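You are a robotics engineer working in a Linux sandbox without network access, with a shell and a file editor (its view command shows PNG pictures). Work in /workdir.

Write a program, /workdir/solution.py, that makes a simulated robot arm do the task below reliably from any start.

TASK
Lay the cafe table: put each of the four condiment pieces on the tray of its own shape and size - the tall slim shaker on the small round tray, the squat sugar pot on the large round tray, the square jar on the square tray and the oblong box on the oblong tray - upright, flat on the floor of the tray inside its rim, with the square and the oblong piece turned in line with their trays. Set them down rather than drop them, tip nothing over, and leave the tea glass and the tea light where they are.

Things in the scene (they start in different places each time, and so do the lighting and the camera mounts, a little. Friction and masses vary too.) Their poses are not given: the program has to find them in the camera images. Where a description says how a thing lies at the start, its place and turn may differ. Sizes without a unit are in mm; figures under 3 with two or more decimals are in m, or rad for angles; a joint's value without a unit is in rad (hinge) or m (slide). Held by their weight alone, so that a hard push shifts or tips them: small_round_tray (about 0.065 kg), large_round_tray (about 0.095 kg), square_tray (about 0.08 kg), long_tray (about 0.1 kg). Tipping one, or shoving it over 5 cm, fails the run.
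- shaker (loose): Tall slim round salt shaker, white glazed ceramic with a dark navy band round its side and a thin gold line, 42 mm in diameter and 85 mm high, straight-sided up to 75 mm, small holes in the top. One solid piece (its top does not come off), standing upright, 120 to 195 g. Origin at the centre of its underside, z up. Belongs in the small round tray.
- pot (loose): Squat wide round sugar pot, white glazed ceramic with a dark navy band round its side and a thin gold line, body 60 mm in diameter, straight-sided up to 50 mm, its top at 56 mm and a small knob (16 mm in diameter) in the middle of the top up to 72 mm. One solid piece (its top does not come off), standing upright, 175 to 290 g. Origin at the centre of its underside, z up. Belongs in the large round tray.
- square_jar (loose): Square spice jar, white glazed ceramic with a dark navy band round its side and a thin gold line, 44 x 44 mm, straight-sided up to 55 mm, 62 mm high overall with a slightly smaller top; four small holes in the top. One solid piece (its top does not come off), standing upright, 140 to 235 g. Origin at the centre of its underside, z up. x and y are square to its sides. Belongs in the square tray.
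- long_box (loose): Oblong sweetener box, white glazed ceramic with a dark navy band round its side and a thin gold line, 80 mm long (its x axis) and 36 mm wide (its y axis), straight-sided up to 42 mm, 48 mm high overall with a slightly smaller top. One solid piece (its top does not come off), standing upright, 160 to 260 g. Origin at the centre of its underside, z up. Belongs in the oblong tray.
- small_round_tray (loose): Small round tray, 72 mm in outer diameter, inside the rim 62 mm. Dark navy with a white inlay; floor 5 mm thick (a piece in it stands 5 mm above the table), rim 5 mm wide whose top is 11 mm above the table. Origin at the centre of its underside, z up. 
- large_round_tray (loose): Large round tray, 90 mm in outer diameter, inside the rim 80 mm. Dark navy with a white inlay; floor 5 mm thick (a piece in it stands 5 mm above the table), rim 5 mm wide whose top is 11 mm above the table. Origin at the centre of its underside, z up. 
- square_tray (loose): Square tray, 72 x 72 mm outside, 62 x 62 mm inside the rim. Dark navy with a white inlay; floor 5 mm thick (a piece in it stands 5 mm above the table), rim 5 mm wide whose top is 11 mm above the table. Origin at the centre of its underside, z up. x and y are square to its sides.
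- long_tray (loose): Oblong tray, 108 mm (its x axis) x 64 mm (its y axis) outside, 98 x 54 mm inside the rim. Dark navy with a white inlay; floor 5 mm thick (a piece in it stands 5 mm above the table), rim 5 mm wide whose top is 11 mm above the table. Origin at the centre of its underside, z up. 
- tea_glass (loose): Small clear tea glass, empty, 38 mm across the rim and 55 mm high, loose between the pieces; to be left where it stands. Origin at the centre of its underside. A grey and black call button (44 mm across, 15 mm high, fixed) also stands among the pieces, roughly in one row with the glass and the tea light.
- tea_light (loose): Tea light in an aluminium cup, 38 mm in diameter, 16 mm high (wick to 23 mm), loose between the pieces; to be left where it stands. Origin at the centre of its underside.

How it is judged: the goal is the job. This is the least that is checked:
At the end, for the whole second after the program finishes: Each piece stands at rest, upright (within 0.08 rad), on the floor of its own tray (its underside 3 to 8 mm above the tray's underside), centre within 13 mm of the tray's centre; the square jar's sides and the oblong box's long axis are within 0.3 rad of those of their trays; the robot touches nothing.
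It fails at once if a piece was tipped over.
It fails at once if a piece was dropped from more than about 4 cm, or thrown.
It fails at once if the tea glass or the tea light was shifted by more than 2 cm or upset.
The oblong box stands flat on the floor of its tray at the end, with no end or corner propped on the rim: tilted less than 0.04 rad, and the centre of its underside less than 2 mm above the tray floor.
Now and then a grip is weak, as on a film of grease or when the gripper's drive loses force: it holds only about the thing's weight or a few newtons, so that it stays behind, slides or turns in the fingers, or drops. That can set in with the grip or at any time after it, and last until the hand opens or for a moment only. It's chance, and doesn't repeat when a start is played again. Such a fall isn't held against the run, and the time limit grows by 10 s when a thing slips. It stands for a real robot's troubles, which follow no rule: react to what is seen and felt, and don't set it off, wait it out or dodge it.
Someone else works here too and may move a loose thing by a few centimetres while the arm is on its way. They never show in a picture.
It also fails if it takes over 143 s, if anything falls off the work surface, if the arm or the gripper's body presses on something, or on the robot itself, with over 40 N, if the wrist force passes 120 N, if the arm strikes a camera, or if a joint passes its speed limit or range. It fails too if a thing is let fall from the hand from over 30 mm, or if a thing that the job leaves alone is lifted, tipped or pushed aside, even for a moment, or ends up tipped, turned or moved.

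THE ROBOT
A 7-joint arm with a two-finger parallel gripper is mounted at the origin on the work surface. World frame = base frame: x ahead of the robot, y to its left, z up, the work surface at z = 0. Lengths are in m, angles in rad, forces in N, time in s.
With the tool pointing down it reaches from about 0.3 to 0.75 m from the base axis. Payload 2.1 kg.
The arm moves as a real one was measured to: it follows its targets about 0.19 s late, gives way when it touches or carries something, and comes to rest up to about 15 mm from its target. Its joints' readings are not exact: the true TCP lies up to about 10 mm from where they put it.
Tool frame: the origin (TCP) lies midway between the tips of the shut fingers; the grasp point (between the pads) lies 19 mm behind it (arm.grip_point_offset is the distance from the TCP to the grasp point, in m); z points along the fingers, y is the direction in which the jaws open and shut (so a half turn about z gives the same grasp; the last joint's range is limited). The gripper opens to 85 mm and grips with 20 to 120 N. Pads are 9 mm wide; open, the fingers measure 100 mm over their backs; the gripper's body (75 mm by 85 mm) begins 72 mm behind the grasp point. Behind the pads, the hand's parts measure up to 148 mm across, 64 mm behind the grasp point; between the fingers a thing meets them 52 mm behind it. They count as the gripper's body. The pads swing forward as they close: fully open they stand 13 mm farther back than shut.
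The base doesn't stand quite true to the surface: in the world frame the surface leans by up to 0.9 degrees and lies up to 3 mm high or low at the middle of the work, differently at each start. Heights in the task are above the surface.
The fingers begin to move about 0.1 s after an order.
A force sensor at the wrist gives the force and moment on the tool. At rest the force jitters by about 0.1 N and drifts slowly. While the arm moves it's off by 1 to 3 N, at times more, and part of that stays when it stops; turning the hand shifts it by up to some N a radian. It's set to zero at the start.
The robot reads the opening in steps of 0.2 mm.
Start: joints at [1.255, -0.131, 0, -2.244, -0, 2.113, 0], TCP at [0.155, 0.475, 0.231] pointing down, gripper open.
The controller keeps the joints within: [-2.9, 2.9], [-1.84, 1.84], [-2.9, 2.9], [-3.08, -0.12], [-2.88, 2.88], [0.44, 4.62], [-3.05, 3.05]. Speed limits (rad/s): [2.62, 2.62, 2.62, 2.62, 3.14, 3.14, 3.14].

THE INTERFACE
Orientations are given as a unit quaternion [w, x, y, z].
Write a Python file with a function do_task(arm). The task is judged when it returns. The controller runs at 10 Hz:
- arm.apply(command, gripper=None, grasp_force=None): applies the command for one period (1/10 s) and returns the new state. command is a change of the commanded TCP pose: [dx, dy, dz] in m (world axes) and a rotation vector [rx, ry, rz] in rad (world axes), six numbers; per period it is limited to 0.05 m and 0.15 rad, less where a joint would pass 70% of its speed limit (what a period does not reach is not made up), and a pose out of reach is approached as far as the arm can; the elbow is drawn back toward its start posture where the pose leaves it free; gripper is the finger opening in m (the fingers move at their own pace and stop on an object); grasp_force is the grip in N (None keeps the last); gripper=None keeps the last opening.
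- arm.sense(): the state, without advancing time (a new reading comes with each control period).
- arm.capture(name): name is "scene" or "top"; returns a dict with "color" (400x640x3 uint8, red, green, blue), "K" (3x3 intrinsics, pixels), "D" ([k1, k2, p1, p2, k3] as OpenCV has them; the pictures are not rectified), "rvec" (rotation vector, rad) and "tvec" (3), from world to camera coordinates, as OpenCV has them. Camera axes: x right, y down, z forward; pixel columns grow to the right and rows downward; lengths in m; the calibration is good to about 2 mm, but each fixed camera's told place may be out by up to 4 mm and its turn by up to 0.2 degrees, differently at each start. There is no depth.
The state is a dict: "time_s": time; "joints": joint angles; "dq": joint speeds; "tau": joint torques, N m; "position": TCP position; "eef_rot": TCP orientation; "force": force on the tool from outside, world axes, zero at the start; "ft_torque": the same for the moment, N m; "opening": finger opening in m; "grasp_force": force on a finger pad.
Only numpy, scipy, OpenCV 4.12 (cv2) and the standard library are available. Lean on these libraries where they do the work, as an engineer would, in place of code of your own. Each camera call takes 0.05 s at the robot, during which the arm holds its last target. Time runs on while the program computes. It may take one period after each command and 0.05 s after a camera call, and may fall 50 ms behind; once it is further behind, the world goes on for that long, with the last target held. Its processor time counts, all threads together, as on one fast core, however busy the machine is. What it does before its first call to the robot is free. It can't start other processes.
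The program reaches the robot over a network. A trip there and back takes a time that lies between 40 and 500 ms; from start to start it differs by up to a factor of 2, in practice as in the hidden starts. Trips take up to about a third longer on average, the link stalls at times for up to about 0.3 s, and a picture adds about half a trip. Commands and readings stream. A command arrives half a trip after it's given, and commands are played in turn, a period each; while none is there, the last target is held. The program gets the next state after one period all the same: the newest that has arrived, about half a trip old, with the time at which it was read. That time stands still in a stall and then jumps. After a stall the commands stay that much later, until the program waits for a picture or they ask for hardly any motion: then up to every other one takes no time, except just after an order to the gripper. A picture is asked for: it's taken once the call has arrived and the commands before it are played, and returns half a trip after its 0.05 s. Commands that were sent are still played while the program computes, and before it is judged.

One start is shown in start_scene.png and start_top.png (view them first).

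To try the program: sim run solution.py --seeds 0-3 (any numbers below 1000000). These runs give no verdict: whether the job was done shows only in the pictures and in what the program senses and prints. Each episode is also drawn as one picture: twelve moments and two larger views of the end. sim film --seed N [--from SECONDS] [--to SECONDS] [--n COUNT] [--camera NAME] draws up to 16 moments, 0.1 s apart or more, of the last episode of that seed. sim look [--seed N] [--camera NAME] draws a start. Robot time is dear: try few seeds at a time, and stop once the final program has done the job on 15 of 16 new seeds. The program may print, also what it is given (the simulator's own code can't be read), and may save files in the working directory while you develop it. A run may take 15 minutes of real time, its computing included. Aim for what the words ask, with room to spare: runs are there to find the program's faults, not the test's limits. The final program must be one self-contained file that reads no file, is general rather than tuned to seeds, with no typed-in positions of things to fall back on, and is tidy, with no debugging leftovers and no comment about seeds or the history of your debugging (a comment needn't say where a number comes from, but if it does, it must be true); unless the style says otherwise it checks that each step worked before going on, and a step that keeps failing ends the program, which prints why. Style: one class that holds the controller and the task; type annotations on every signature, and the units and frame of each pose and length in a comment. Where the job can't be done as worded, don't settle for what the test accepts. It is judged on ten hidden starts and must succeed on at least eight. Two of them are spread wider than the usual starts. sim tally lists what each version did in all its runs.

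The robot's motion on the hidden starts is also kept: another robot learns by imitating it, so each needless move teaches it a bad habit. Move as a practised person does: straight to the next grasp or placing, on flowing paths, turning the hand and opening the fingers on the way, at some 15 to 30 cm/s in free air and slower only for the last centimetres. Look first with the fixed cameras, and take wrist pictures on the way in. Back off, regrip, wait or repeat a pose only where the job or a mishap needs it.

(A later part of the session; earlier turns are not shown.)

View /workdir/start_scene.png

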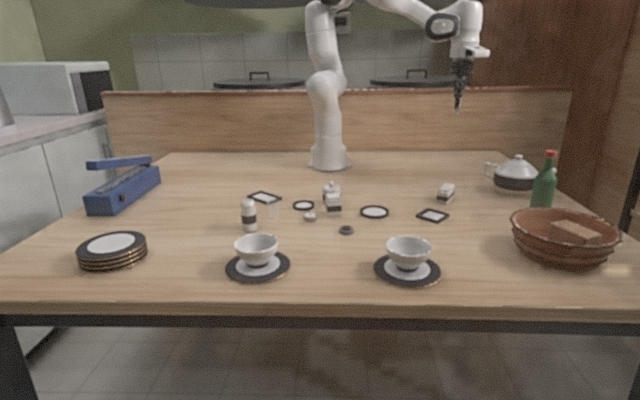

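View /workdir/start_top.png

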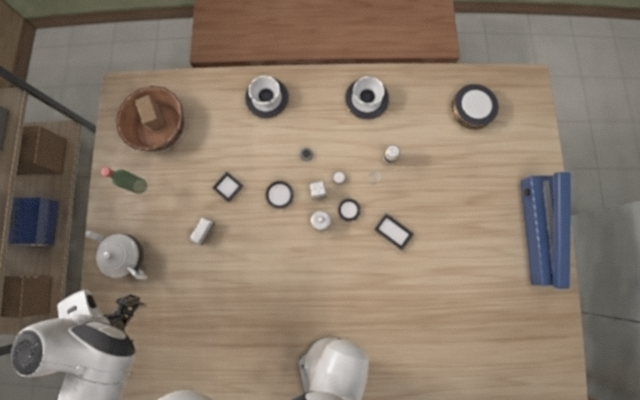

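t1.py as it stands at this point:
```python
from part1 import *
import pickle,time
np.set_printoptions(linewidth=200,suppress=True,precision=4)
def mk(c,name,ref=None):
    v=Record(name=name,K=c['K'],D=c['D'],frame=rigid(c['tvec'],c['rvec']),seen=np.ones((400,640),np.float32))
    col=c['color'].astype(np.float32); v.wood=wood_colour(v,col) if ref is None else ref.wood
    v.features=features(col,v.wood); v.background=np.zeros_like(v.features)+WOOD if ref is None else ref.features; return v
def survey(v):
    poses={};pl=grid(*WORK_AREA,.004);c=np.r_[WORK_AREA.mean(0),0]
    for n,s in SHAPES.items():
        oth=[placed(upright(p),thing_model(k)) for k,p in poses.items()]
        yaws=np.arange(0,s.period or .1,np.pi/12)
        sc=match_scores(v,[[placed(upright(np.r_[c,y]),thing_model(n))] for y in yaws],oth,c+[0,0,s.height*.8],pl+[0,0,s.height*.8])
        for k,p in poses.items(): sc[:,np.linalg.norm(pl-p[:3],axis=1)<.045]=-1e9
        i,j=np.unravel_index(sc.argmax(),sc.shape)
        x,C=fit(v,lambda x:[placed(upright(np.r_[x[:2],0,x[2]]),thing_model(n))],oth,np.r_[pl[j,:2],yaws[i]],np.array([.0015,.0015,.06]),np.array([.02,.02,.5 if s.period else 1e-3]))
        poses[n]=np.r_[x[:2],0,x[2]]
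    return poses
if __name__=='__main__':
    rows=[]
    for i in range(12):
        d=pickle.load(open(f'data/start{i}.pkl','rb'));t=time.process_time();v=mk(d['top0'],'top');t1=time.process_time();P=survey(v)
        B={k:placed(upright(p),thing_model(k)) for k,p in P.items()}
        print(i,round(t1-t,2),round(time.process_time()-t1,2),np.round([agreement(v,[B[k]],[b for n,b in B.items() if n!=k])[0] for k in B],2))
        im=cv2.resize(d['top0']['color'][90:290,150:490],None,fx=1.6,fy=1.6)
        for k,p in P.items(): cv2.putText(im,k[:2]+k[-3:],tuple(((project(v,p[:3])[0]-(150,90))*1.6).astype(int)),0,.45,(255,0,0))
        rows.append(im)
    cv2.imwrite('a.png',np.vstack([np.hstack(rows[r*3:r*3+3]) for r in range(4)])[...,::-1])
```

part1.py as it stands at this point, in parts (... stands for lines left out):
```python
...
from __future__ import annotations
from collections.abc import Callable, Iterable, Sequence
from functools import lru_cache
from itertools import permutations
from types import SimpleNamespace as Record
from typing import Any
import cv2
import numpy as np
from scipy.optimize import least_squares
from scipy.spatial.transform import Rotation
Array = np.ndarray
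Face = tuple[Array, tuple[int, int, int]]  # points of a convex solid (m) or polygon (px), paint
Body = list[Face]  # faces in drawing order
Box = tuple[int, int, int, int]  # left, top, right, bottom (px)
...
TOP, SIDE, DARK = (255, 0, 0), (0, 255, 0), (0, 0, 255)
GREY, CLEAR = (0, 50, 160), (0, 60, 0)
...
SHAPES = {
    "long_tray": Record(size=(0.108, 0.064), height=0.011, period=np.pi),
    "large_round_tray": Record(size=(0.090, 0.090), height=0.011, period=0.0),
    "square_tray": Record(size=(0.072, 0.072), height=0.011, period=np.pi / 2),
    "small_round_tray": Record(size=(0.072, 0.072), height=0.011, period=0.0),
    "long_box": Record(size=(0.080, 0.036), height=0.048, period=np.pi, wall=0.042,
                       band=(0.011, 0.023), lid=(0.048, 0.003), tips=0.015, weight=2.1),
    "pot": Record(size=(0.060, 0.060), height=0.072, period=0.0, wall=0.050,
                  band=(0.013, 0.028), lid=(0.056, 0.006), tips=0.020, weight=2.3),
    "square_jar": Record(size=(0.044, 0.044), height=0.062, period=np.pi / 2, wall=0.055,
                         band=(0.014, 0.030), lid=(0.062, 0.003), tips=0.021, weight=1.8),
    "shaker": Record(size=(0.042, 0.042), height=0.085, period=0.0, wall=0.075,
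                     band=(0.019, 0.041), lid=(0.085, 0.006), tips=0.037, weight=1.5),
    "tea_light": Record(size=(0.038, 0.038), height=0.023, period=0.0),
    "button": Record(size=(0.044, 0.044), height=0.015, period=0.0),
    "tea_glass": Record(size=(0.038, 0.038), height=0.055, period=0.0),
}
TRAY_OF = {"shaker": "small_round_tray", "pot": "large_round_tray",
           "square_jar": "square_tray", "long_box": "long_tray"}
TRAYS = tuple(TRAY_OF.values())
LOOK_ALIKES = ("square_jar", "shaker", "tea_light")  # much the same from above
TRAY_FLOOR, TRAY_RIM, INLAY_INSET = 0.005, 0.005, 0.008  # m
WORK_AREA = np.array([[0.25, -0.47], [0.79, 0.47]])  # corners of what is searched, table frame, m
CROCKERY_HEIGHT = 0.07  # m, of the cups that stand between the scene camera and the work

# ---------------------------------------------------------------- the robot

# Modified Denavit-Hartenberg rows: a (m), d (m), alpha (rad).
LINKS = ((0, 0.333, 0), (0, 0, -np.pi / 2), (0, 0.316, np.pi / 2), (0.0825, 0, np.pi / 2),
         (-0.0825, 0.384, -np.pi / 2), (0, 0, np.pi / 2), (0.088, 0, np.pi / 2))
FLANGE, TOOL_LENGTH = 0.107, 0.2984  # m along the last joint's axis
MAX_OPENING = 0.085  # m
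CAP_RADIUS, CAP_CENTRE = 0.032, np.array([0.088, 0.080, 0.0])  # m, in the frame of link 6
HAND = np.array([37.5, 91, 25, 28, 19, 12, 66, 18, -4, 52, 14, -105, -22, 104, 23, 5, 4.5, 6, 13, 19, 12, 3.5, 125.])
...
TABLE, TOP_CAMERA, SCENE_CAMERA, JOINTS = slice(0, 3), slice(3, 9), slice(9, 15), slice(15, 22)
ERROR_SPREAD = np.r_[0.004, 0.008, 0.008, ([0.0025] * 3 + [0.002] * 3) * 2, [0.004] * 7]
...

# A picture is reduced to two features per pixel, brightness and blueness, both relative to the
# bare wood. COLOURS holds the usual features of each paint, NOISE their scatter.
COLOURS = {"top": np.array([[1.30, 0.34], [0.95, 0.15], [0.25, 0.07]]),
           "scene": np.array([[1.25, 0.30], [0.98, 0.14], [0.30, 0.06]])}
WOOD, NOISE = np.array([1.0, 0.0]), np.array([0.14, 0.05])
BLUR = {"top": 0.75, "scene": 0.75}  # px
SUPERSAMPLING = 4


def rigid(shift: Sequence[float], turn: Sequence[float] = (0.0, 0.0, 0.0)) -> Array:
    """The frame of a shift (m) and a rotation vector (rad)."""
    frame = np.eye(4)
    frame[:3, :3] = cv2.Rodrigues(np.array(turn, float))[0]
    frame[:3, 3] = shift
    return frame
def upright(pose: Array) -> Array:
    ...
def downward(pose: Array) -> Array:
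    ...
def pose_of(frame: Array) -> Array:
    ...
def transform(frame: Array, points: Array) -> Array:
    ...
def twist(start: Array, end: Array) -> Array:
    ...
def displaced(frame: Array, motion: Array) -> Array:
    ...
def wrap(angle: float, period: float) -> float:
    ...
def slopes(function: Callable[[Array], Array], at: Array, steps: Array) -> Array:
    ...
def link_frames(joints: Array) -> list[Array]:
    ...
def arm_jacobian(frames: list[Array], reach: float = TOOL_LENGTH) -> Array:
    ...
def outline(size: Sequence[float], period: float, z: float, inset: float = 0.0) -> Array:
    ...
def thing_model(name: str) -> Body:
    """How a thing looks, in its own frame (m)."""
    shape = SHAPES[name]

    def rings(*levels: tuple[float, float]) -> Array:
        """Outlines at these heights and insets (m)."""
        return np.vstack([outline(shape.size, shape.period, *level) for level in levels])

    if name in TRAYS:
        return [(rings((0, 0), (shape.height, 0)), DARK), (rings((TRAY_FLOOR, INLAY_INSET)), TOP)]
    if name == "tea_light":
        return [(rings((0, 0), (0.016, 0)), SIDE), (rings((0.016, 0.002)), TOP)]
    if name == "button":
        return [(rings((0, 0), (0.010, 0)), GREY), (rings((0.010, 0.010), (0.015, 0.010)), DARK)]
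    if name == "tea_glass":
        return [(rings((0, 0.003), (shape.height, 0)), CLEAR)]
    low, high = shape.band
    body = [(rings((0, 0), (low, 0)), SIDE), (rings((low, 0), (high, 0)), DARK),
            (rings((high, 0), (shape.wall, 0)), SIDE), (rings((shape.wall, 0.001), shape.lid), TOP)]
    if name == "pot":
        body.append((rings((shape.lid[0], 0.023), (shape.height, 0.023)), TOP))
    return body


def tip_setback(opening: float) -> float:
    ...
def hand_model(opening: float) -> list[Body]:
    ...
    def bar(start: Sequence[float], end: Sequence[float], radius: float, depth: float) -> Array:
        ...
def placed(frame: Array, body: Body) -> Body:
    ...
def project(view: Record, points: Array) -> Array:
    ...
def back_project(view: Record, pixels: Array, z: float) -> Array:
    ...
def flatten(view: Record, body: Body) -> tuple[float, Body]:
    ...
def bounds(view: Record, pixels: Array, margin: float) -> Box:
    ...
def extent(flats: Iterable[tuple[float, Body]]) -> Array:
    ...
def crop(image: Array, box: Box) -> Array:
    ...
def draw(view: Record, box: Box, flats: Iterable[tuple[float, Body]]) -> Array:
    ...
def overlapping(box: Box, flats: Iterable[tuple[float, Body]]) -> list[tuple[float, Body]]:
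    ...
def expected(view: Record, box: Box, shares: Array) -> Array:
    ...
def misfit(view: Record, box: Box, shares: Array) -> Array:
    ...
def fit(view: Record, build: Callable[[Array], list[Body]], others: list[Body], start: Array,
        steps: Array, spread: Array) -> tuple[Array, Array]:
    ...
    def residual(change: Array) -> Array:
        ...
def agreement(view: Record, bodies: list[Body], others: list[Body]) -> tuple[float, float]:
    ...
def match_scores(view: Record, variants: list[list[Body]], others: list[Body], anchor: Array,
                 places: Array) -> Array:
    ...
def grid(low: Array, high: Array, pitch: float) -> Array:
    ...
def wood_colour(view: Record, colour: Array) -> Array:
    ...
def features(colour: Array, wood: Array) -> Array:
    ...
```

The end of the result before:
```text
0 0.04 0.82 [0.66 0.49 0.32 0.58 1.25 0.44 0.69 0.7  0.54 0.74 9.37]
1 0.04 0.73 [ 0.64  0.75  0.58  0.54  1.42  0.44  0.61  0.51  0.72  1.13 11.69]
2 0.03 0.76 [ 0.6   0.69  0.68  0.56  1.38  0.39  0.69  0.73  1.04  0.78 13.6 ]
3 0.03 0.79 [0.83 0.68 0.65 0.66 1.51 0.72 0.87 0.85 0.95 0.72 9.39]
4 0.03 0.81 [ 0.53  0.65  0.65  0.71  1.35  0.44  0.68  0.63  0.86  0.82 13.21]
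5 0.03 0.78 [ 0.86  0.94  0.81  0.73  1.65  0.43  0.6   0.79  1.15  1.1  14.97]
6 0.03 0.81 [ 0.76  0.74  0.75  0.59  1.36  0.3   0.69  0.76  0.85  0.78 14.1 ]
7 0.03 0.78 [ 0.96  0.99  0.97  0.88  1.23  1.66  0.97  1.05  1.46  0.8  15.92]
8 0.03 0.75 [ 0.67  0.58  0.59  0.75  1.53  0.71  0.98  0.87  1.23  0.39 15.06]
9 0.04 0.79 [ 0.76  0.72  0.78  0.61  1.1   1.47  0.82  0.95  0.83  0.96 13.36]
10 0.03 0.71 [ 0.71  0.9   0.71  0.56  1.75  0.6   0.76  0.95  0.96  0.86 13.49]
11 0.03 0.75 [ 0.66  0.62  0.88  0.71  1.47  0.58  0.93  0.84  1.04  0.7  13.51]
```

```bash
cd /workdir; cat >> part1.py <<'E'


def mask_clutter(top: Record, scene: Record) -> None:
    """Mark as unseen what is too large to be a tray, and what its white parts hide from the side."""
    brightness, blueness = cv2.split(top.features)
    not_wood = ((np.abs(blueness) > 0.1 * brightness) | (brightness < 0.5)).astype(np.uint8)
    not_wood = cv2.morphologyEx(not_wood, cv2.MORPH_CLOSE, np.ones((3, 3)))
    span = int(0.115 * top.K[0, 0] / top.frame[2, 3])  # px
    disc = cv2.getStructuringElement(cv2.MORPH_ELLIPSE, (span, span))
    clutter = cv2.dilate(cv2.morphologyEx(not_wood, cv2.MORPH_OPEN, disc), np.ones((5, 5)))
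    top.seen[clutter > 0] = 0
    count, labels = cv2.connectedComponents(clutter)
    for label in range(1, count):
        white = np.argwhere((labels == label) & (blueness > 0.17))[:, ::-1]
        if len(white) > span:
            rim = back_project(top, cv2.convexHull(white.astype(np.int32)), CROCKERY_HEIGHT)
            if rim[:, 0].mean() > WORK_AREA[1, 0]:
                hull = cv2.convexHull(project(scene, np.r_[rim, rim * (1, 1, 0)]).astype(np.int32))
                cv2.fillConvexPoly(scene.seen, hull, 0)
                cv2.polylines(scene.seen, [hull], True, 0, 4)
E
cat > t2.py <<'E'
from t1 import *
rows=[];rows2=[];out=[]
for i in range(12):
    d=pickle.load(open(f'data/start{i}.pkl','rb'));v=mk(d['top0'],'top');s=mk(d['scene0'],'scene');mask_clutter(v,s);P=survey(v);out.append(P)
    B={k:placed(upright(p),thing_model(k)) for k,p in P.items()}
    print(i,np.round([agreement(v,[B[k]],[b for n,b in B.items() if n!=k])[0] for k in B],2))
    im=cv2.resize((d['top0']['color']*(.6+.4*v.seen[...,None])).astype(np.uint8)[90:290,150:490],None,fx=1.6,fy=1.6)
    for k,p in P.items(): cv2.putText(im,k[:2]+k[-3:],tuple(((project(v,p[:3])[0]-(150,90))*1.6).astype(int)),0,.45,(255,0,0))
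    rows.append(im)
    if i<4:
        box=(180,160,480,260);e=expected(s,box,draw(s,box,[flatten(s,b) for b in B.values()]));f=crop(s.features,box)*(.6+.4*crop(s.seen,box)[...,None])
        rows2.append(np.vstack([np.hstack([a[...,0]*160,a[...,1]*500+60]) for a in (f,e)]))
cv2.imwrite('a.png',np.vstack([np.hstack(rows[r*3:r*3+3]) for r in range(4)])[...,::-1])
cv2.imwrite('b.png',cv2.resize(np.vstack(rows2).clip(0,255).astype(np.uint8),None,fx=2.5,fy=2.5,interpolation=cv2.INTER_CUBIC))
pickle.dump(out,open('data/P.pkl','wb'))
E
OPENBLAS_NUM_THREADS=1 python t2.py
```

View /workdir/a.png

View /workdir/b.png

```text
0 [0.66 0.49 0.32 0.58 1.25 0.44 0.69 0.7  0.54 0.62 9.37]
1 [0.64 0.75 0.58 0.54 0.76 0.4  0.32 0.34 0.45 0.73 1.71]
2 [0.6  0.69 0.68 0.56 0.59 0.39 0.69 0.43 0.6  0.54 2.53]
3 [0.83 0.68 0.65 0.66 1.51 0.72 0.87 0.85 0.95 0.69 9.39]
4 [ 0.53  0.65  0.65  0.71  1.35  0.44  0.68  0.63  0.86  0.82 13.21]
5 [ 0.86  0.94  0.81  0.73  1.65  0.43  0.6   0.79  1.15  0.68 10.05]
6 [ 0.76  0.74  0.75  0.59  1.36  0.3   0.69  0.76  0.85  0.78 14.1 ]
7 [ 0.96  0.99  0.97  0.88  1.23  1.66  0.97  1.05  1.46  0.56 12.32]
8 [ 0.67  0.58  0.59  0.75  1.53  0.71  0.98  0.87  1.23  0.39 15.06]
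9 [ 0.76  0.72  0.78  0.61  1.1   1.47  0.82  0.95  0.83  0.96 13.36]
10 [ 0.71  0.9   0.71  0.56  1.75  0.6   0.76  0.95  0.96  0.86 15.14]
11 [0.66 0.62 0.88 0.71 0.89 0.48 0.62 0.61 0.46 0.56 1.05]
```

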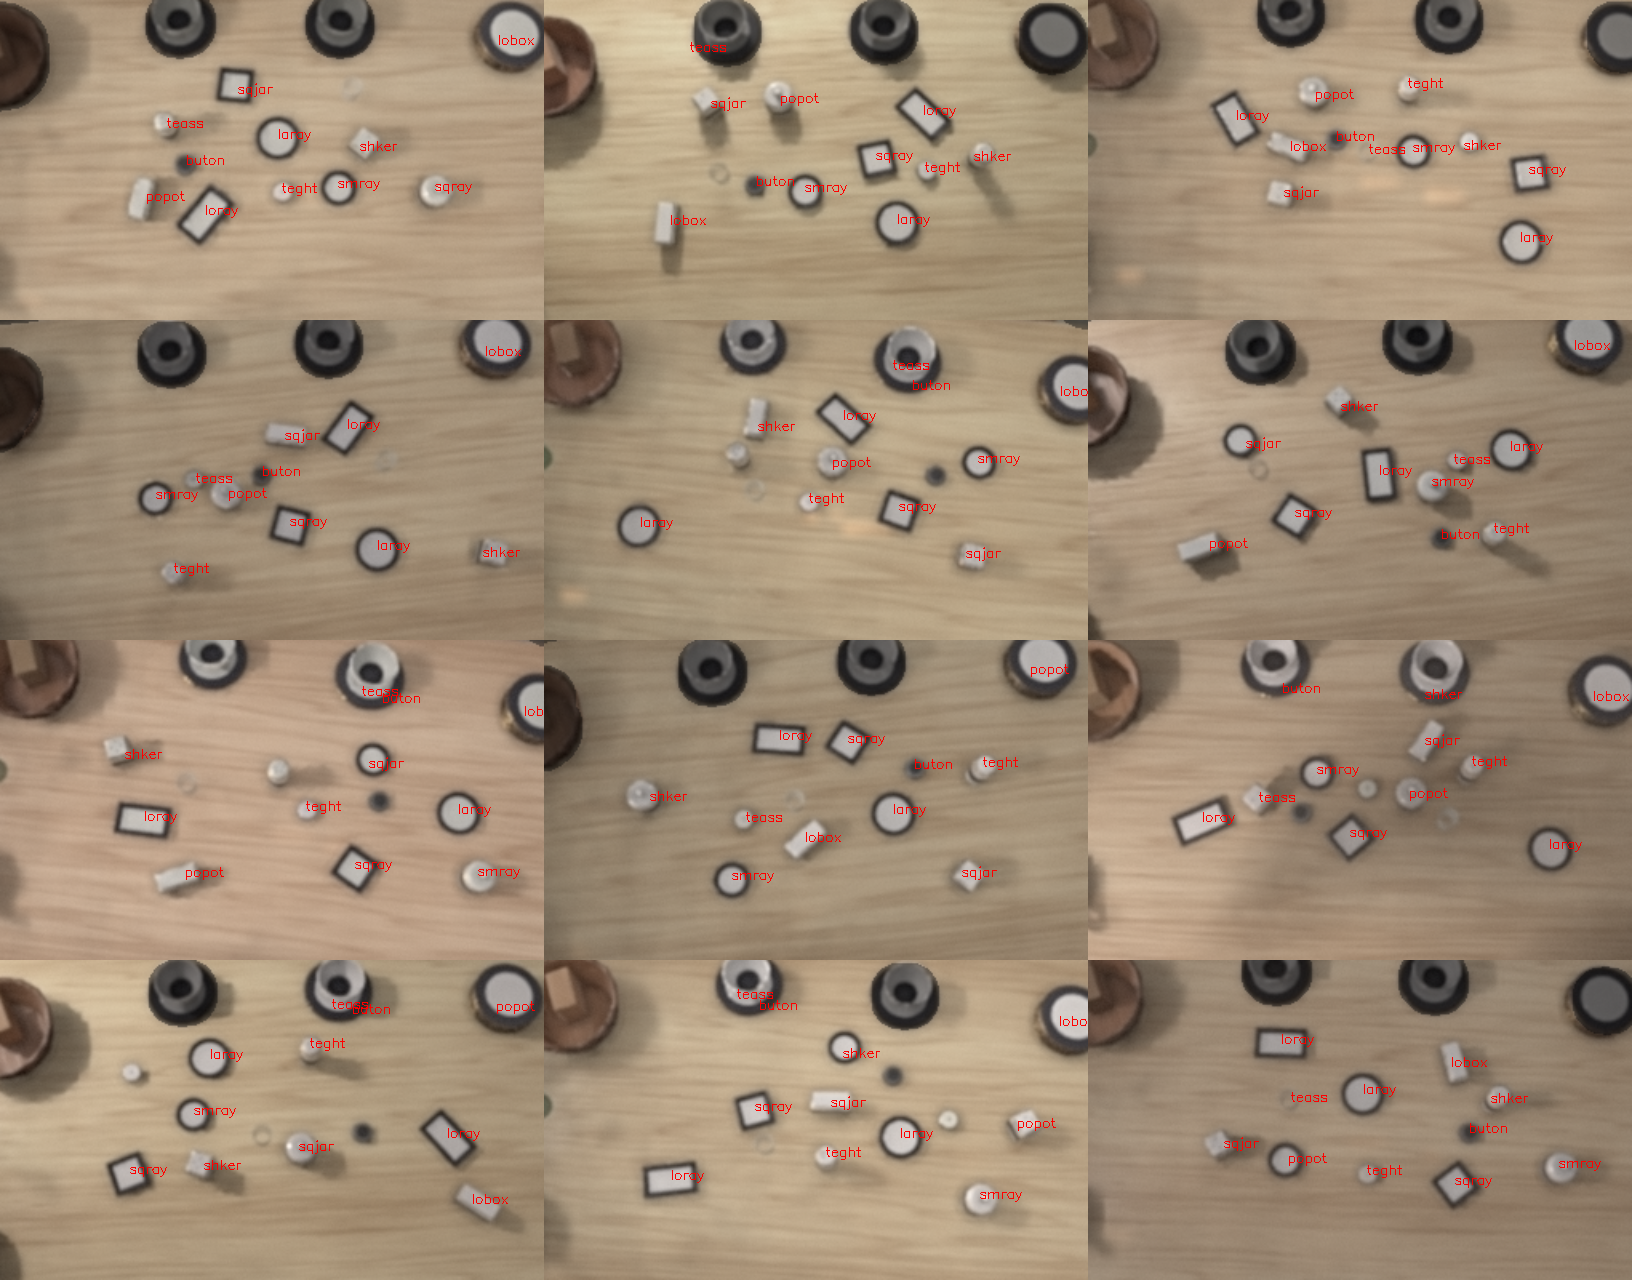

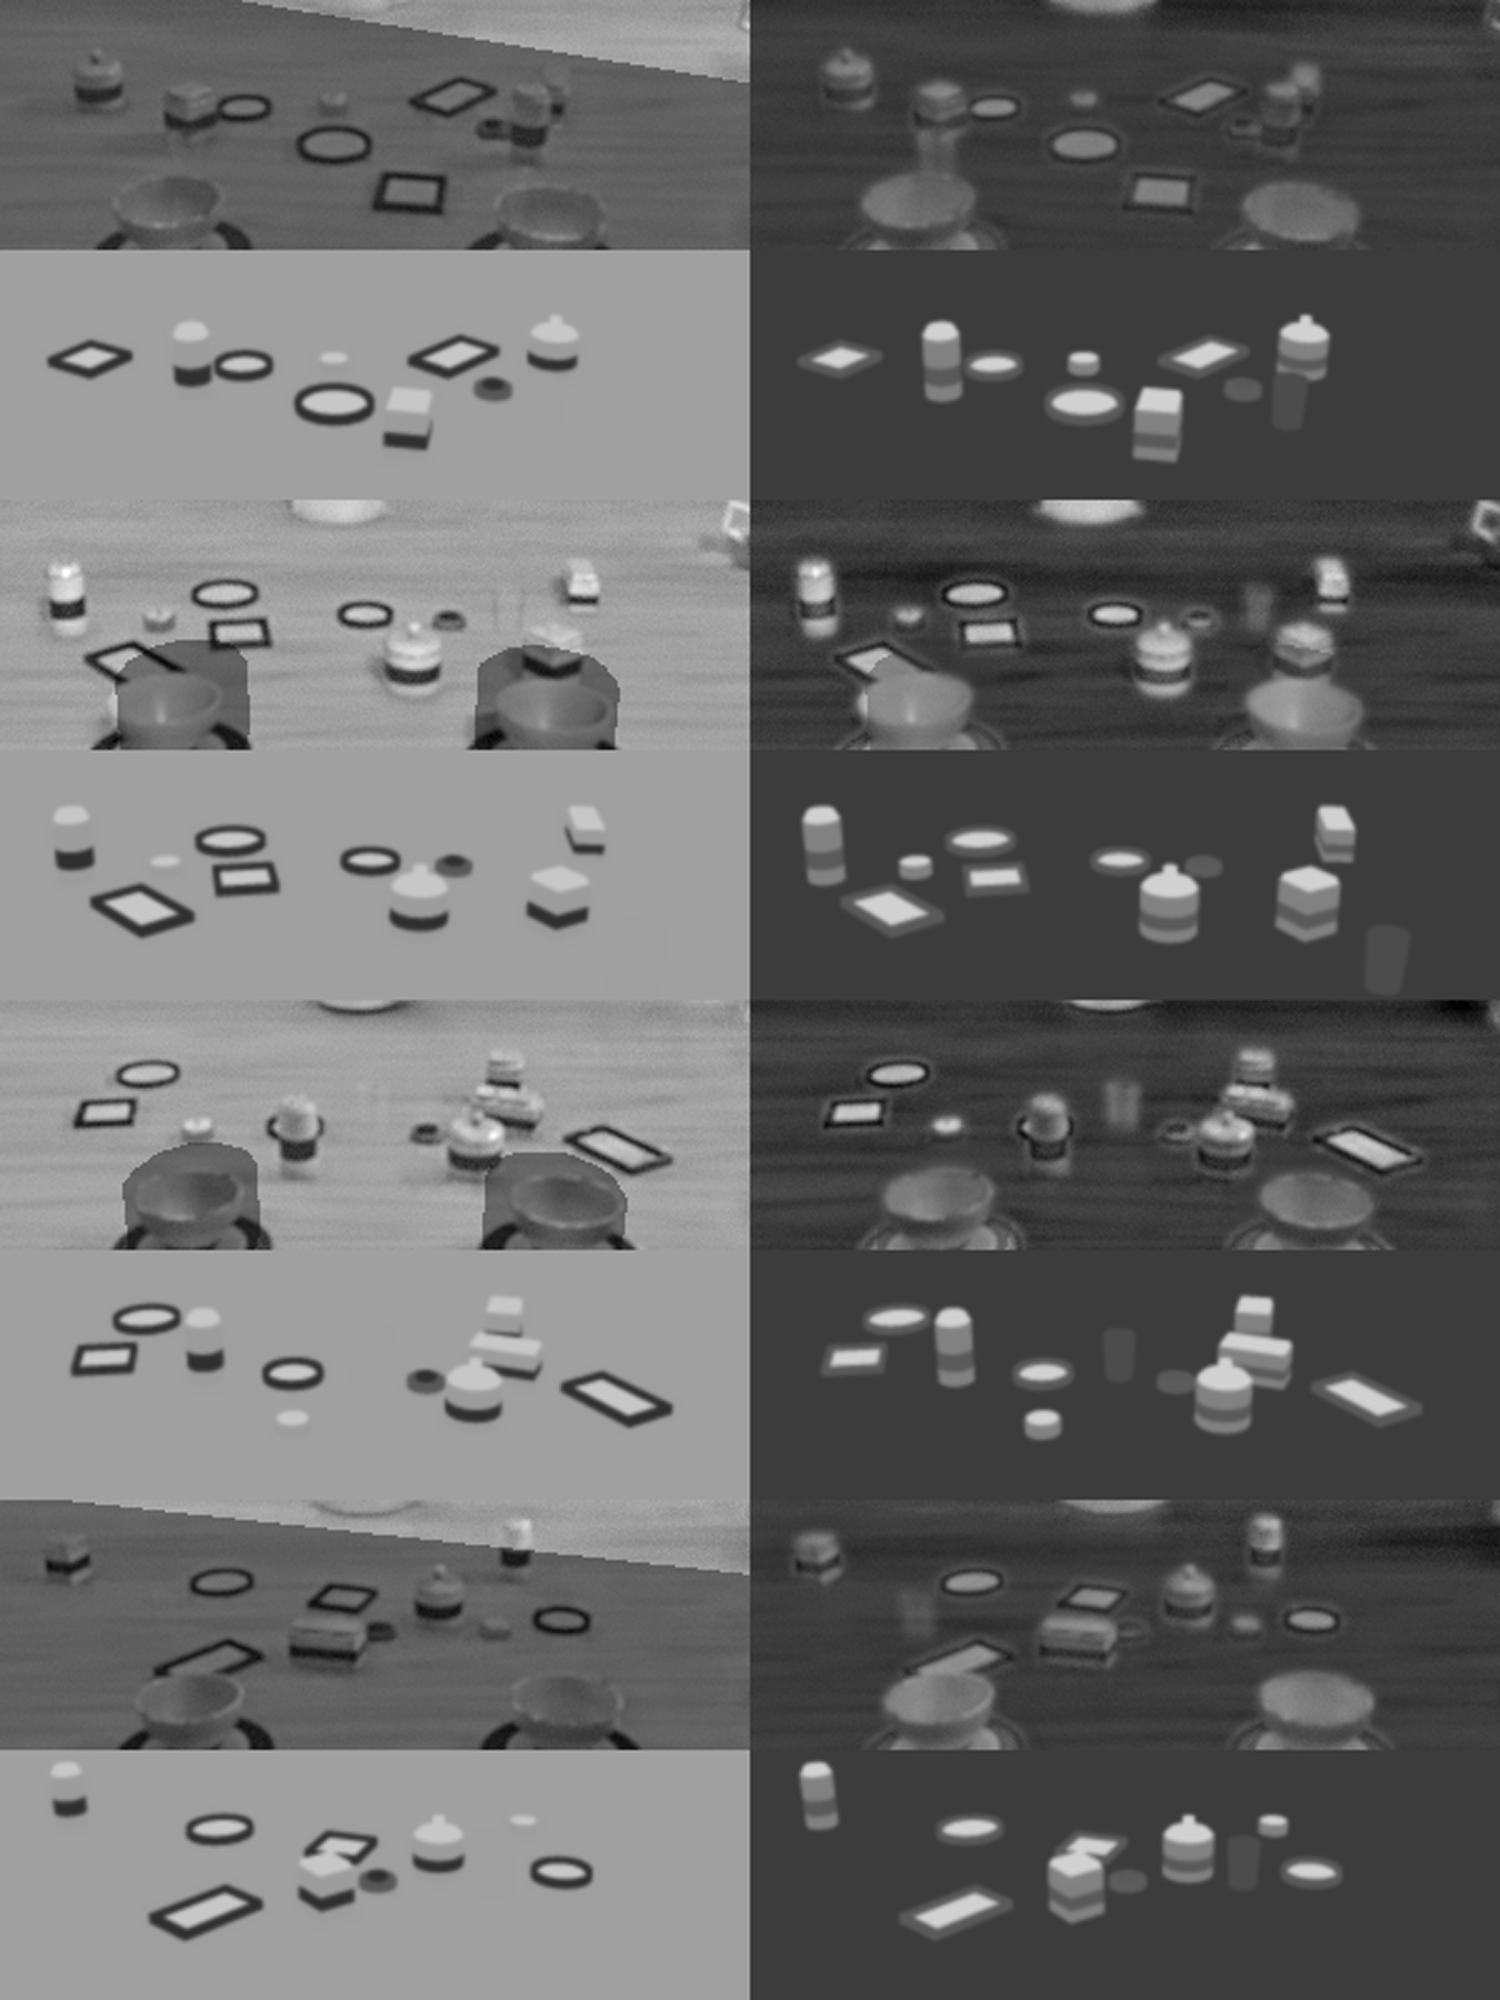

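```bash
cd /workdir; python - <<'E'
s=open('part1.py').read()
s=s[:s.index('def mask_clutter')]
s+='''def white_blobs(view: Record) -> list[Array]:
    """The convex outlines (px) of the white things in a view."""
    blueness = cv2.GaussianBlur(view.features[..., 1], (0, 0), 0.7)
    contours, _ = cv2.findContours((blueness > 0.17).astype(np.uint8), cv2.RETR_EXTERNAL,
                                   cv2.CHAIN_APPROX_NONE)
    hulls = [cv2.convexHull(contour)[:, 0] for contour in contours]
    return [hull for hull in hulls if cv2.contourArea(hull) > 30]


def in_work_area(points: Array) -> Array:
    """Which points (table frame, m) lie where the job's things can be."""
    inside = (points[..., :2] > WORK_AREA[0]) & (points[..., :2] < WORK_AREA[1])
    return inside.all(axis=-1) & (np.linalg.norm(points[..., :2], axis=-1) < 0.8)


def mask_crockery(top: Record, scene: Record) -> None:
    """Mark as unseen the cups beyond the work area, their saucers, and what they hide."""
    for blob in white_blobs(top):
        rim = back_project(top, blob, CROCKERY_HEIGHT)
        radius = np.ptp(rim[:, 1]) / 2
        centre = np.array([rim[:, 0].max() - radius, rim[:, 1].min() + radius, 0.0])
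        if centre[0] > WORK_AREA[1, 0] - 0.02 and 0.035 < radius < 0.08:
            cup = np.vstack([outline((2 * radius + 0.012,) * 2, 0, z) for z in (0, CROCKERY_HEIGHT)])
            for view, solid in ((scene, cup), (top, outline((3.7 * radius,) * 2, 0, 0))):
                hull = cv2.convexHull(np.rint(project(view, centre + solid)).astype(np.int32))
                cv2.fillConvexPoly(view.seen, hull, 0)
'''
s=s.replace("CROCKERY_HEIGHT = 0.07","CROCKERY_HEIGHT = 0.06")
open('part1.py','w').write(s)
E
cat > t3.py <<'E'
from t1 import *
import part1
from scipy.optimize import linear_sum_assignment
def body(n,p): return placed(upright(p),thing_model(n))
def fitp(v,n,p,oth):
    x,C=fit(v,lambda x:[body(n,np.r_[x[:2],0,x[2]])],oth,p[[0,1,3]],np.array([.0015,.0015,.06]),np.array([.02,.02,.5 if SHAPES[n].period else 1e-3]));return np.r_[x[:2],0,x[2]]
def survey(v,s):
    blobs=[b for b in white_blobs(v) if in_work_area(back_project(v,b.mean(0),.03)[0])]
    names=list(SHAPES)[:9];cost=np.zeros((len(blobs),9));G={}
    for i,b in enumerate(blobs):
        box=bounds(v,cv2.minEnclosingCircle(b)[0]*np.ones((1,2)),22)
        for j,n in enumerate(names):
            c,(w,h),a=cv2.minAreaRect(back_project(v,b,TRAY_FLOOR if n in TRAYS else .8*SHAPES[n].height)[:,:2].astype(np.float32))
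            G[i,j]=p=np.r_[c,0,np.radians(a)+(np.pi/2)*(h>w)]
            cost[i,j]=np.sum(misfit(v,box,draw(v,box,[flatten(v,body(n,p))]))**2)-np.sum(misfit(v,box,draw(v,box,[]))**2)
    I,J=linear_sum_assignment(cost)
    m=[]
    for i,j in zip(I,J):
        c=cost.copy();c[i,j]=1e6;m.append(c[linear_sum_assignment(c)].sum()-cost[I,J].sum())
    print(len(blobs),np.round(m)[np.argsort(J)])
    return {names[j]:fitp(v,names[j],G[i,j],[]) for i,j in zip(I,J)}
if __name__=='__main__':
  rows=[];rows2=[];out=[]
  for i in range(12):
    d=pickle.load(open(f'data/start{i}.pkl','rb'));v=mk(d['top0'],'top');s=mk(d['scene0'],'scene');mask_crockery(v,s);P=survey(v,s);out.append(P)
    im=cv2.resize((d['top0']['color']*(.6+.4*v.seen[...,None])).astype(np.uint8)[90:290,150:490],None,fx=1.6,fy=1.6)
    for k,p in P.items(): cv2.putText(im,k[:2]+k[-3:],tuple(((project(v,p[:3])[0]-(150,90))*1.6).astype(int)),0,.45,(255,0,0))
    rows.append(np.vstack([im,cv2.resize((d['scene0']['color']*(.6+.4*s.seen[...,None])).astype(np.uint8)[170:270,150:490],None,fx=1.6,fy=1.6)]))
  cv2.imwrite('a.png',np.vstack([np.hstack(rows[r*3:r*3+3]) for r in range(4)])[...,::-1])
  pickle.dump(out,open('data/P.pkl','wb'))
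E
OPENBLAS_NUM_THREADS=1 python t3.py
```

View /workdir/a.png

```text
9 [5106. 3890. 3065. 2211. 5106. 1299.  459.  459.  506.]
9 [4613. 4118. 2854. 2298. 4613.  888.  398.  398.  466.]
9 [4440. 3552. 2811. 2092. 4375. 1297.  536.  536.  596.]
9 [4752. 4066. 3012. 2483. 4752. 1477.  929.  454.  454.]
9 [3967. 3829. 3084. 2590. 3505. 1301.  663.  353.  353.]
9 [6082. 5041. 3163. 2226. 5908. 1689.  850.  600.  600.]
9 [5101. 4604. 3336. 1954. 5101. 1437.  409.  409.  644.]
9 [5424. 4276. 3132. 2305. 5424. 1829. 1152. 1152. 1298.]
9 [4118. 3483. 1977. 1580. 4118. 1645.  830.  709.  709.]
9 [5322. 3746. 3071. 2299. 5322. 1778.  725.  228.  228.]
9 [3913. 4628. 2940. 2339. 3913. 1883.  979.  464.  464.]
9 [3501. 3559. 2879. 1552. 3501. 1552.  702.  323.  323.]
```

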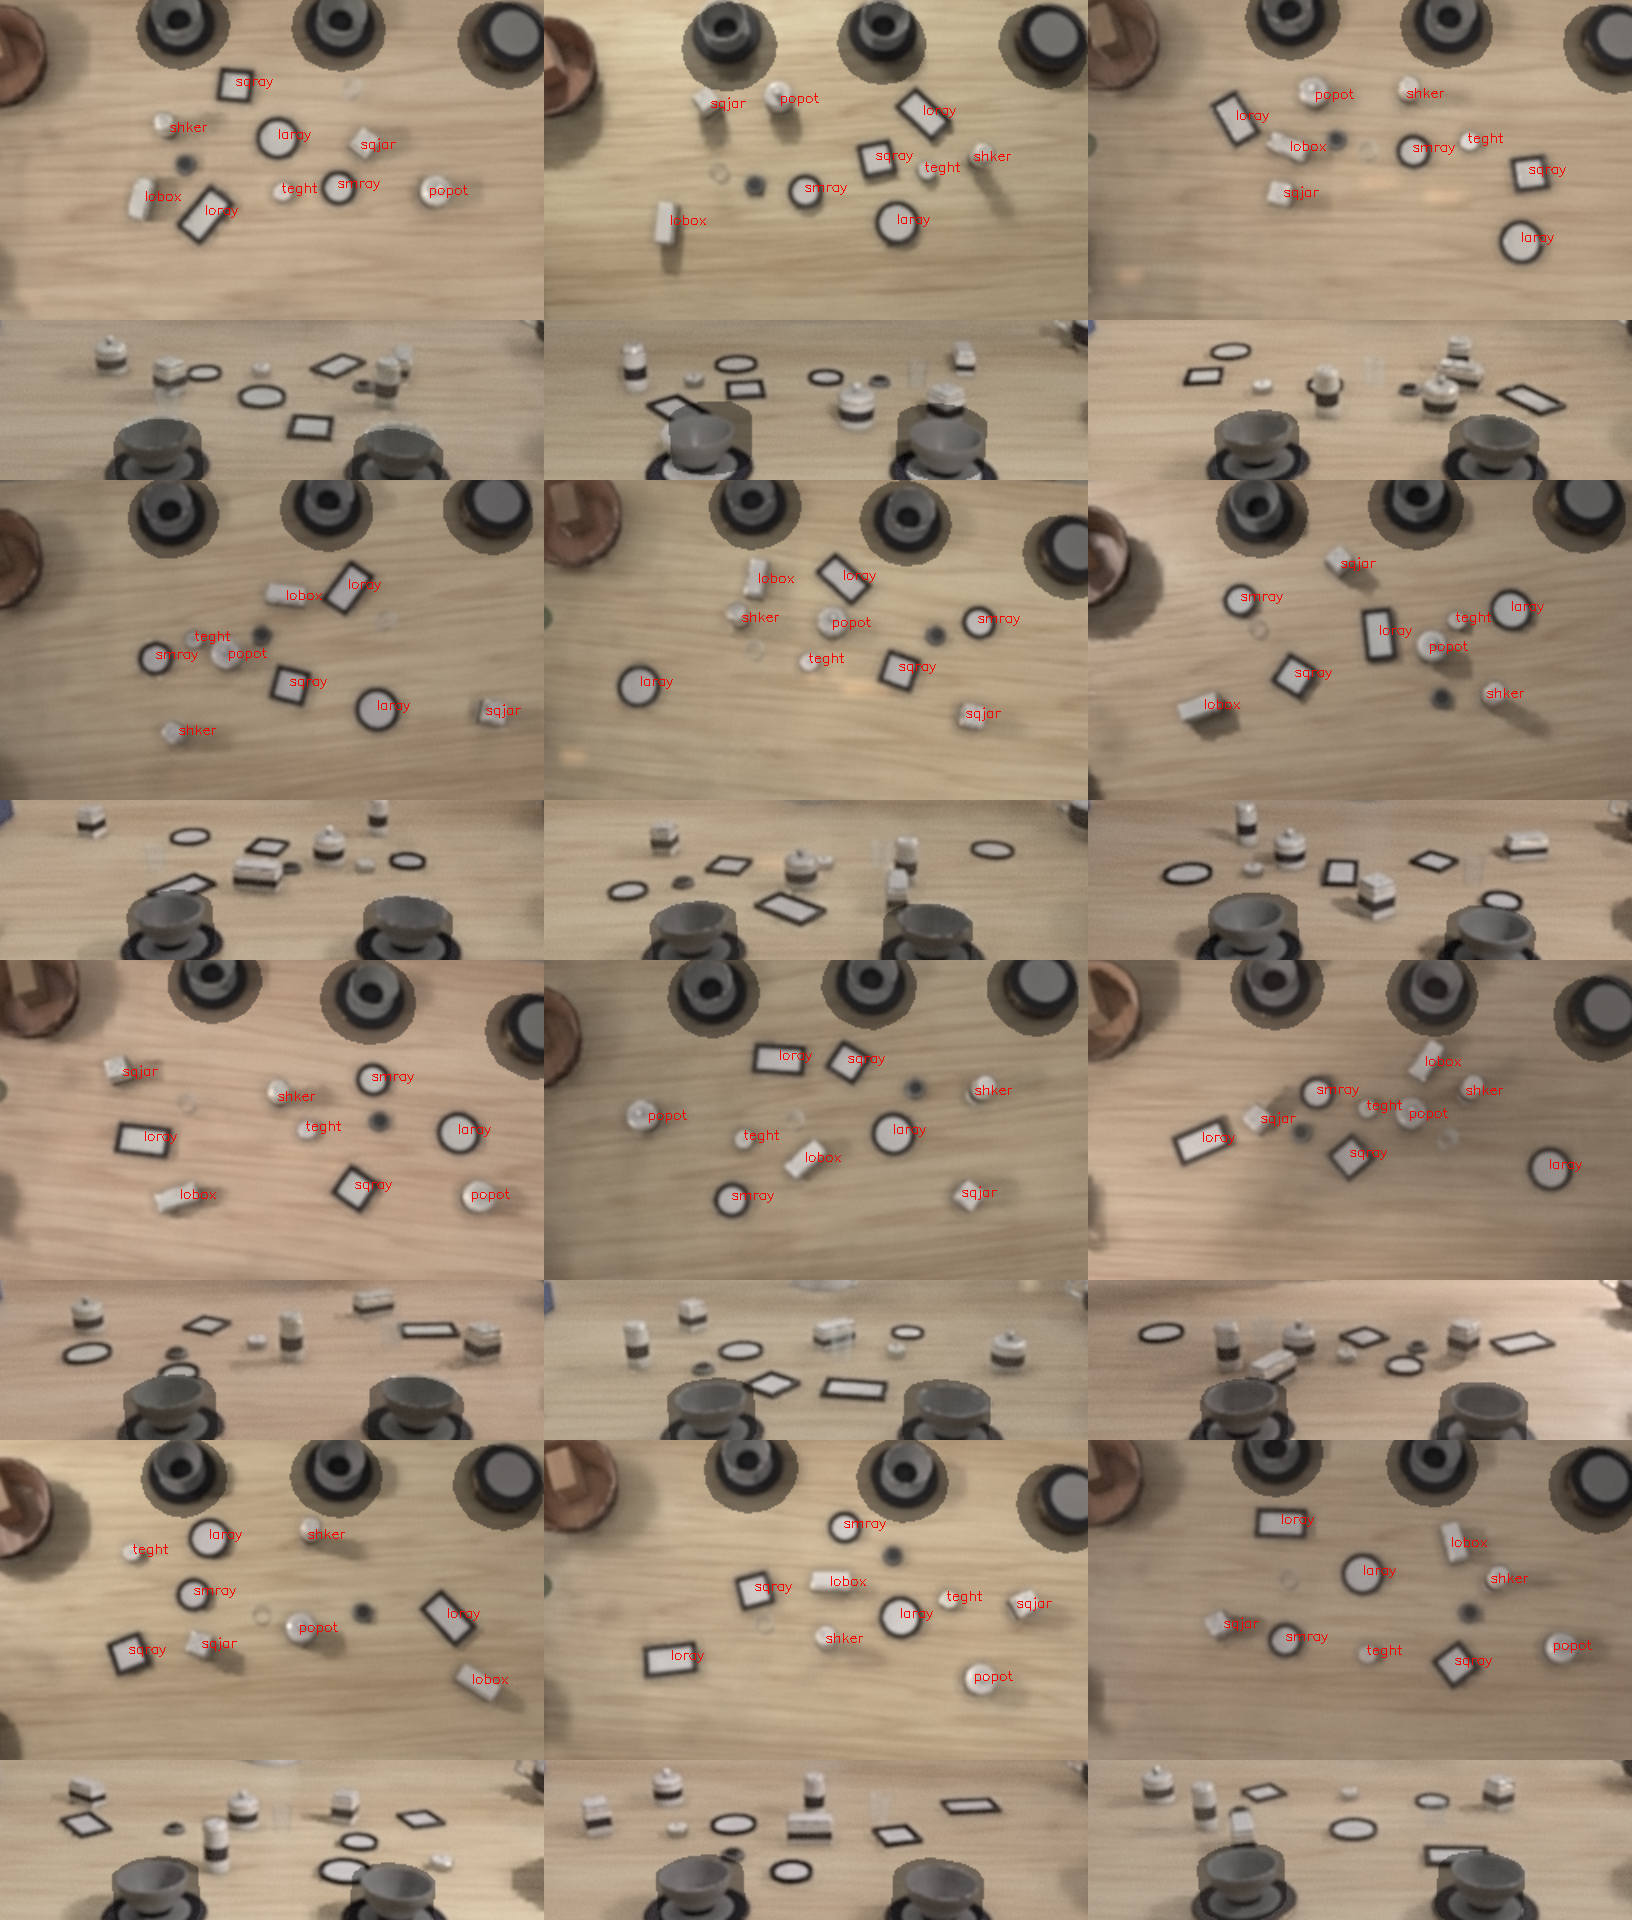

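```bash
cd /workdir; python - <<'E'
s=open('part1.py').read()
s=s.replace("CROCKERY_HEIGHT = 0.06","CROCKERY_HEIGHT = 0.064")
s=s.replace("(rings((0, 0), (shape.height, 0)), DARK), (rings((TRAY_FLOOR, INLAY_INSET)), TOP)","(rings((TUNE[3], TUNE[0]), (shape.height, TUNE[0])), DARK), (rings((TRAY_FLOOR, TUNE[1])), TOP)")
s=s.replace("0.87 *","TUNE[2] *").replace("SUPERSAMPLING = 4\n","SUPERSAMPLING = 4\nTUNE=np.array([0.001,.007,.87,0.001,0.0005])\n")
s=s.replace("outline(shape.size, shape.period, *level) for","outline(np.array(shape.size)-2*TUNE[4]*(name not in TRAYS), shape.period, *level) for")
open('part1.py','w').write(s)
E
cat > cal.py <<'E'
from t3 import *
class Cal:
    def __init__(s,top,scene):
        s.errors=np.zeros(22);s.cov=np.diag(ERROR_SPREAD**2);s.told={'top':top.frame.copy(),'scene':scene.frame.copy()}
    def cerr(s,n,e):
        c=np.linalg.inv(s.told[n])[:3,3];x=e[TOP_CAMERA if n=='top' else SCENE_CAMERA];return rigid(c+x[:3],x[3:])@rigid(-c)
    def wt(s,e): h,a,b=e[TABLE];return s.cerr('top',e)@rigid((.5,0,h),(a,b,0))@rigid((-.5,0,0))
    def aim(s,v,e=None):
        e=s.errors if e is None else e
        return Record(**{**vars(v),'frame':s.told[v.name]@np.linalg.inv(s.cerr(v.name,e))@s.wt(e)})
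    def links(s,q,e=None):
        e=s.errors if e is None else e;return np.linalg.inv(s.wt(e))@np.array(link_frames(q+e[JOINTS]))
    def sight(s,v,bodies,oth,pt,floor,upd=True):
        v=s.aim(v);ax=v.frame[:2,:3];p=pt(s.errors);px=transform(v.frame,p)[2]/v.K[0,0]
        x,C=fit(v,lambda x:[placed(rigid(x@ax),b) for b in bodies],oth,np.zeros(2),np.full(2,px/2),np.full(2,.02))
        z=project(v,p+x@ax)[0];h=lambda e:project(s.aim(v,e),pt(e))[0]
        H=slopes(h,s.errors,ERROR_SPREAD*.1);S=H@s.cov@H.T+C/px**2+floor**2*np.eye(2);K=s.cov@H.T@np.linalg.inv(S);inn=z-h(s.errors)
        if upd: s.errors=s.errors+K@inn;s.cov=s.cov-K@S@K.T
        return x,np.sqrt(np.diag(C)),np.sqrt(np.diag(S))*px
def load(d,P,names=TRAYS):
    v=mk(d['top'],'top');s=mk(d['scene'],'scene');mask_crockery(v,s);P=P or survey(v,s);c=Cal(v,s)
    for n in names:
        tp=project(c.aim(v),P[n][:3]+[0,0,.008])
        c.sight(s,[body(n,P[n])],[body(k,p) for k,p in P.items() if k!=n],lambda e:back_project(c.aim(v,e),tp,.008)[0],.2)
        P={k:np.r_[back_project(c.aim(v),project(v0,p[:3]),0)[0],p[3]] for v0 in [getattr(c,'last',v)] for k,p in P.items()};c.last=c.aim(v)
    v=c.aim(v);s=c.aim(s);P={n:fitp(v,n,p,[]) for n,p in P.items()}
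    return c,v,s,P
E
cat > tune.py <<'E'
from cal import *
PS=pickle.load(open('data/P.pkl','rb'));DD=[pickle.load(open(f'data/start{i}.pkl','rb')) for i in range(12)]
pcs=list(TRAY_OF)
def get(): return np.r_[TUNE,BLUR['top'],BLUR['scene'],np.ravel([[*SHAPES[n].band,SHAPES[n].lid[1]] for n in pcs])]
def put(x):
    TUNE[:]=x[:5];BLUR['top'],BLUR['scene']=x[5:7]
    for i,n in enumerate(pcs): SHAPES[n].band=tuple(x[7+3*i:9+3*i]);SHAPES[n].lid=(SHAPES[n].lid[0],x[9+3*i])
    thing_model.cache_clear()
st=np.r_[.0007,.0007,.02,.001,.0007,.1,.1,[.001]*12]
for it in range(4):
    LL=[load({'top':d['top0'],'scene':d['scene0']},P) for d,P in zip(DD,PS)];PS=[l[3] for l in LL]
    items=[(w,bounds(w,extent([flatten(w,body(n,P[n]))]),4),P) for c,v,s,P in LL for w in (v,s) for n in P if n!='tea_light']
    items=[(w,b,{k:p for k,p in P.items() if overlapping(b,[flatten(w,body(k,p))])}) for w,b,P in items]
    dr=lambda w,b,P:draw(w,b,[flatten(w,body(k,p)) for k,p in P.items()])
    for name in COLOURS:
        A=[];Y=[]
        for w,b,P in items:
            if w.name==name:
                sh=dr(w,b,P).reshape(-1,3);m=crop(w.seen,b).ravel()>0;A.append(sh[m]);Y.append((crop(w.features,b).reshape(-1,2)-(1-sh.sum(1,keepdims=True))*WOOD)[m])
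        COLOURS[name]=np.linalg.lstsq(np.vstack(A),np.vstack(Y),rcond=None)[0];print(name,COLOURS[name].round(2).tolist(),(np.vstack(A)@COLOURS[name]-np.vstack(Y)).std(0))
    x0=get()
    def res(z): put(x0+z*st);return np.concatenate([misfit(w,b,dr(w,b,P)) for w,b,P in items])
    r=least_squares(res,0*st,lambda z:slopes(res,z,np.ones(len(st))),loss='soft_l1',max_nfev=4,x_scale=2);put(x0+r.x*st);print(r.cost,get())
for n in PS[0]:
    o=np.array([c.sight(s,[body(n,P[n])],[body(k,p) for k,p in P.items() if k!=n],lambda e:P[n][:3],.2,False)[0] for c,v,s,P in LL])*1e3;print(n,o.mean(0),o.std(0))
E
time OPENBLAS_NUM_THREADS=1 python tune.py
```

```text
Traceback (most recent call last):
  File "/workdir/tune.py", line 11, in <module>
    LL=[load({'top':d['top0'],'scene':d['scene0']},P) for d,P in zip(DD,PS)];PS=[l[3] for l in LL]
        ~~~~^^^^^^^^^^^^^^^^^^^^^^^^^^^^^^^^^^^^^^^^^
  File "/workdir/cal.py", line 24, in load
    c.sight(s,[body(n,P[n])],[body(k,p) for k,p in P.items() if k!=n],lambda e:back_project(c.aim(v,e),tp,.008)[0],.2)
    ~~~~~~~^^^^^^^^^^^^^^^^^^^^^^^^^^^^^^^^^^^^^^^^^^^^^^^^^^^^^^^^^^^^^^^^^^^^^^^^^^^^^^^^^^^^^^^^^^^^^^^^^^^^^^^^^^^
  File "/workdir/cal.py", line 15, in sight
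    x,C=fit(v,lambda x:[placed(rigid(x@ax),b) for b in bodies],oth,np.zeros(2),np.full(2,px/2),np.full(2,.02))
        ~~~^^^^^^^^^^^^^^^^^^^^^^^^^^^^^^^^^^^^^^^^^^^^^^^^^^^^^^^^^^^^^^^^^^^^^^^^^^^^^^^^^^^^^^^^^^^^^^^^^^^
  File "/workdir/part1.py", line 321, in fit
    box = bounds(view, extent(flatten(view, body) for body in build(start)), 5)
                       ~~~~~~^^^^^^^^^^^^^^^^^^^^^^^^^^^^^^^^^^^^^^^^^^^^^^
  File "/workdir/part1.py", line 273, in extent
    return np.vstack([polygon for _, polygons in flats for polygon, _ in polygons])
                                                 ^^^^^
  File "/workdir/part1.py", line 321, in <genexpr>
    box = bounds(view, extent(flatten(view, body) for body in build(start)), 5)
                              ~~~~~~~^^^^^^^^^^^^
  File "/workdir/part1.py", line 257, in flatten
    window = cv2.convexHull(centre + TUNE[2] * (rim_top - centre))
cv2.error: OpenCV(4.12.0) /io/opencv/modules/imgproc/src/convhull.cpp:143: error: (-215:Assertion failed) total >= 0 && (depth == CV_32F || depth == CV_32S) in function 'convexHull'


real	0m0.797s
user	0m0.568s
sys	0m0.146s
```

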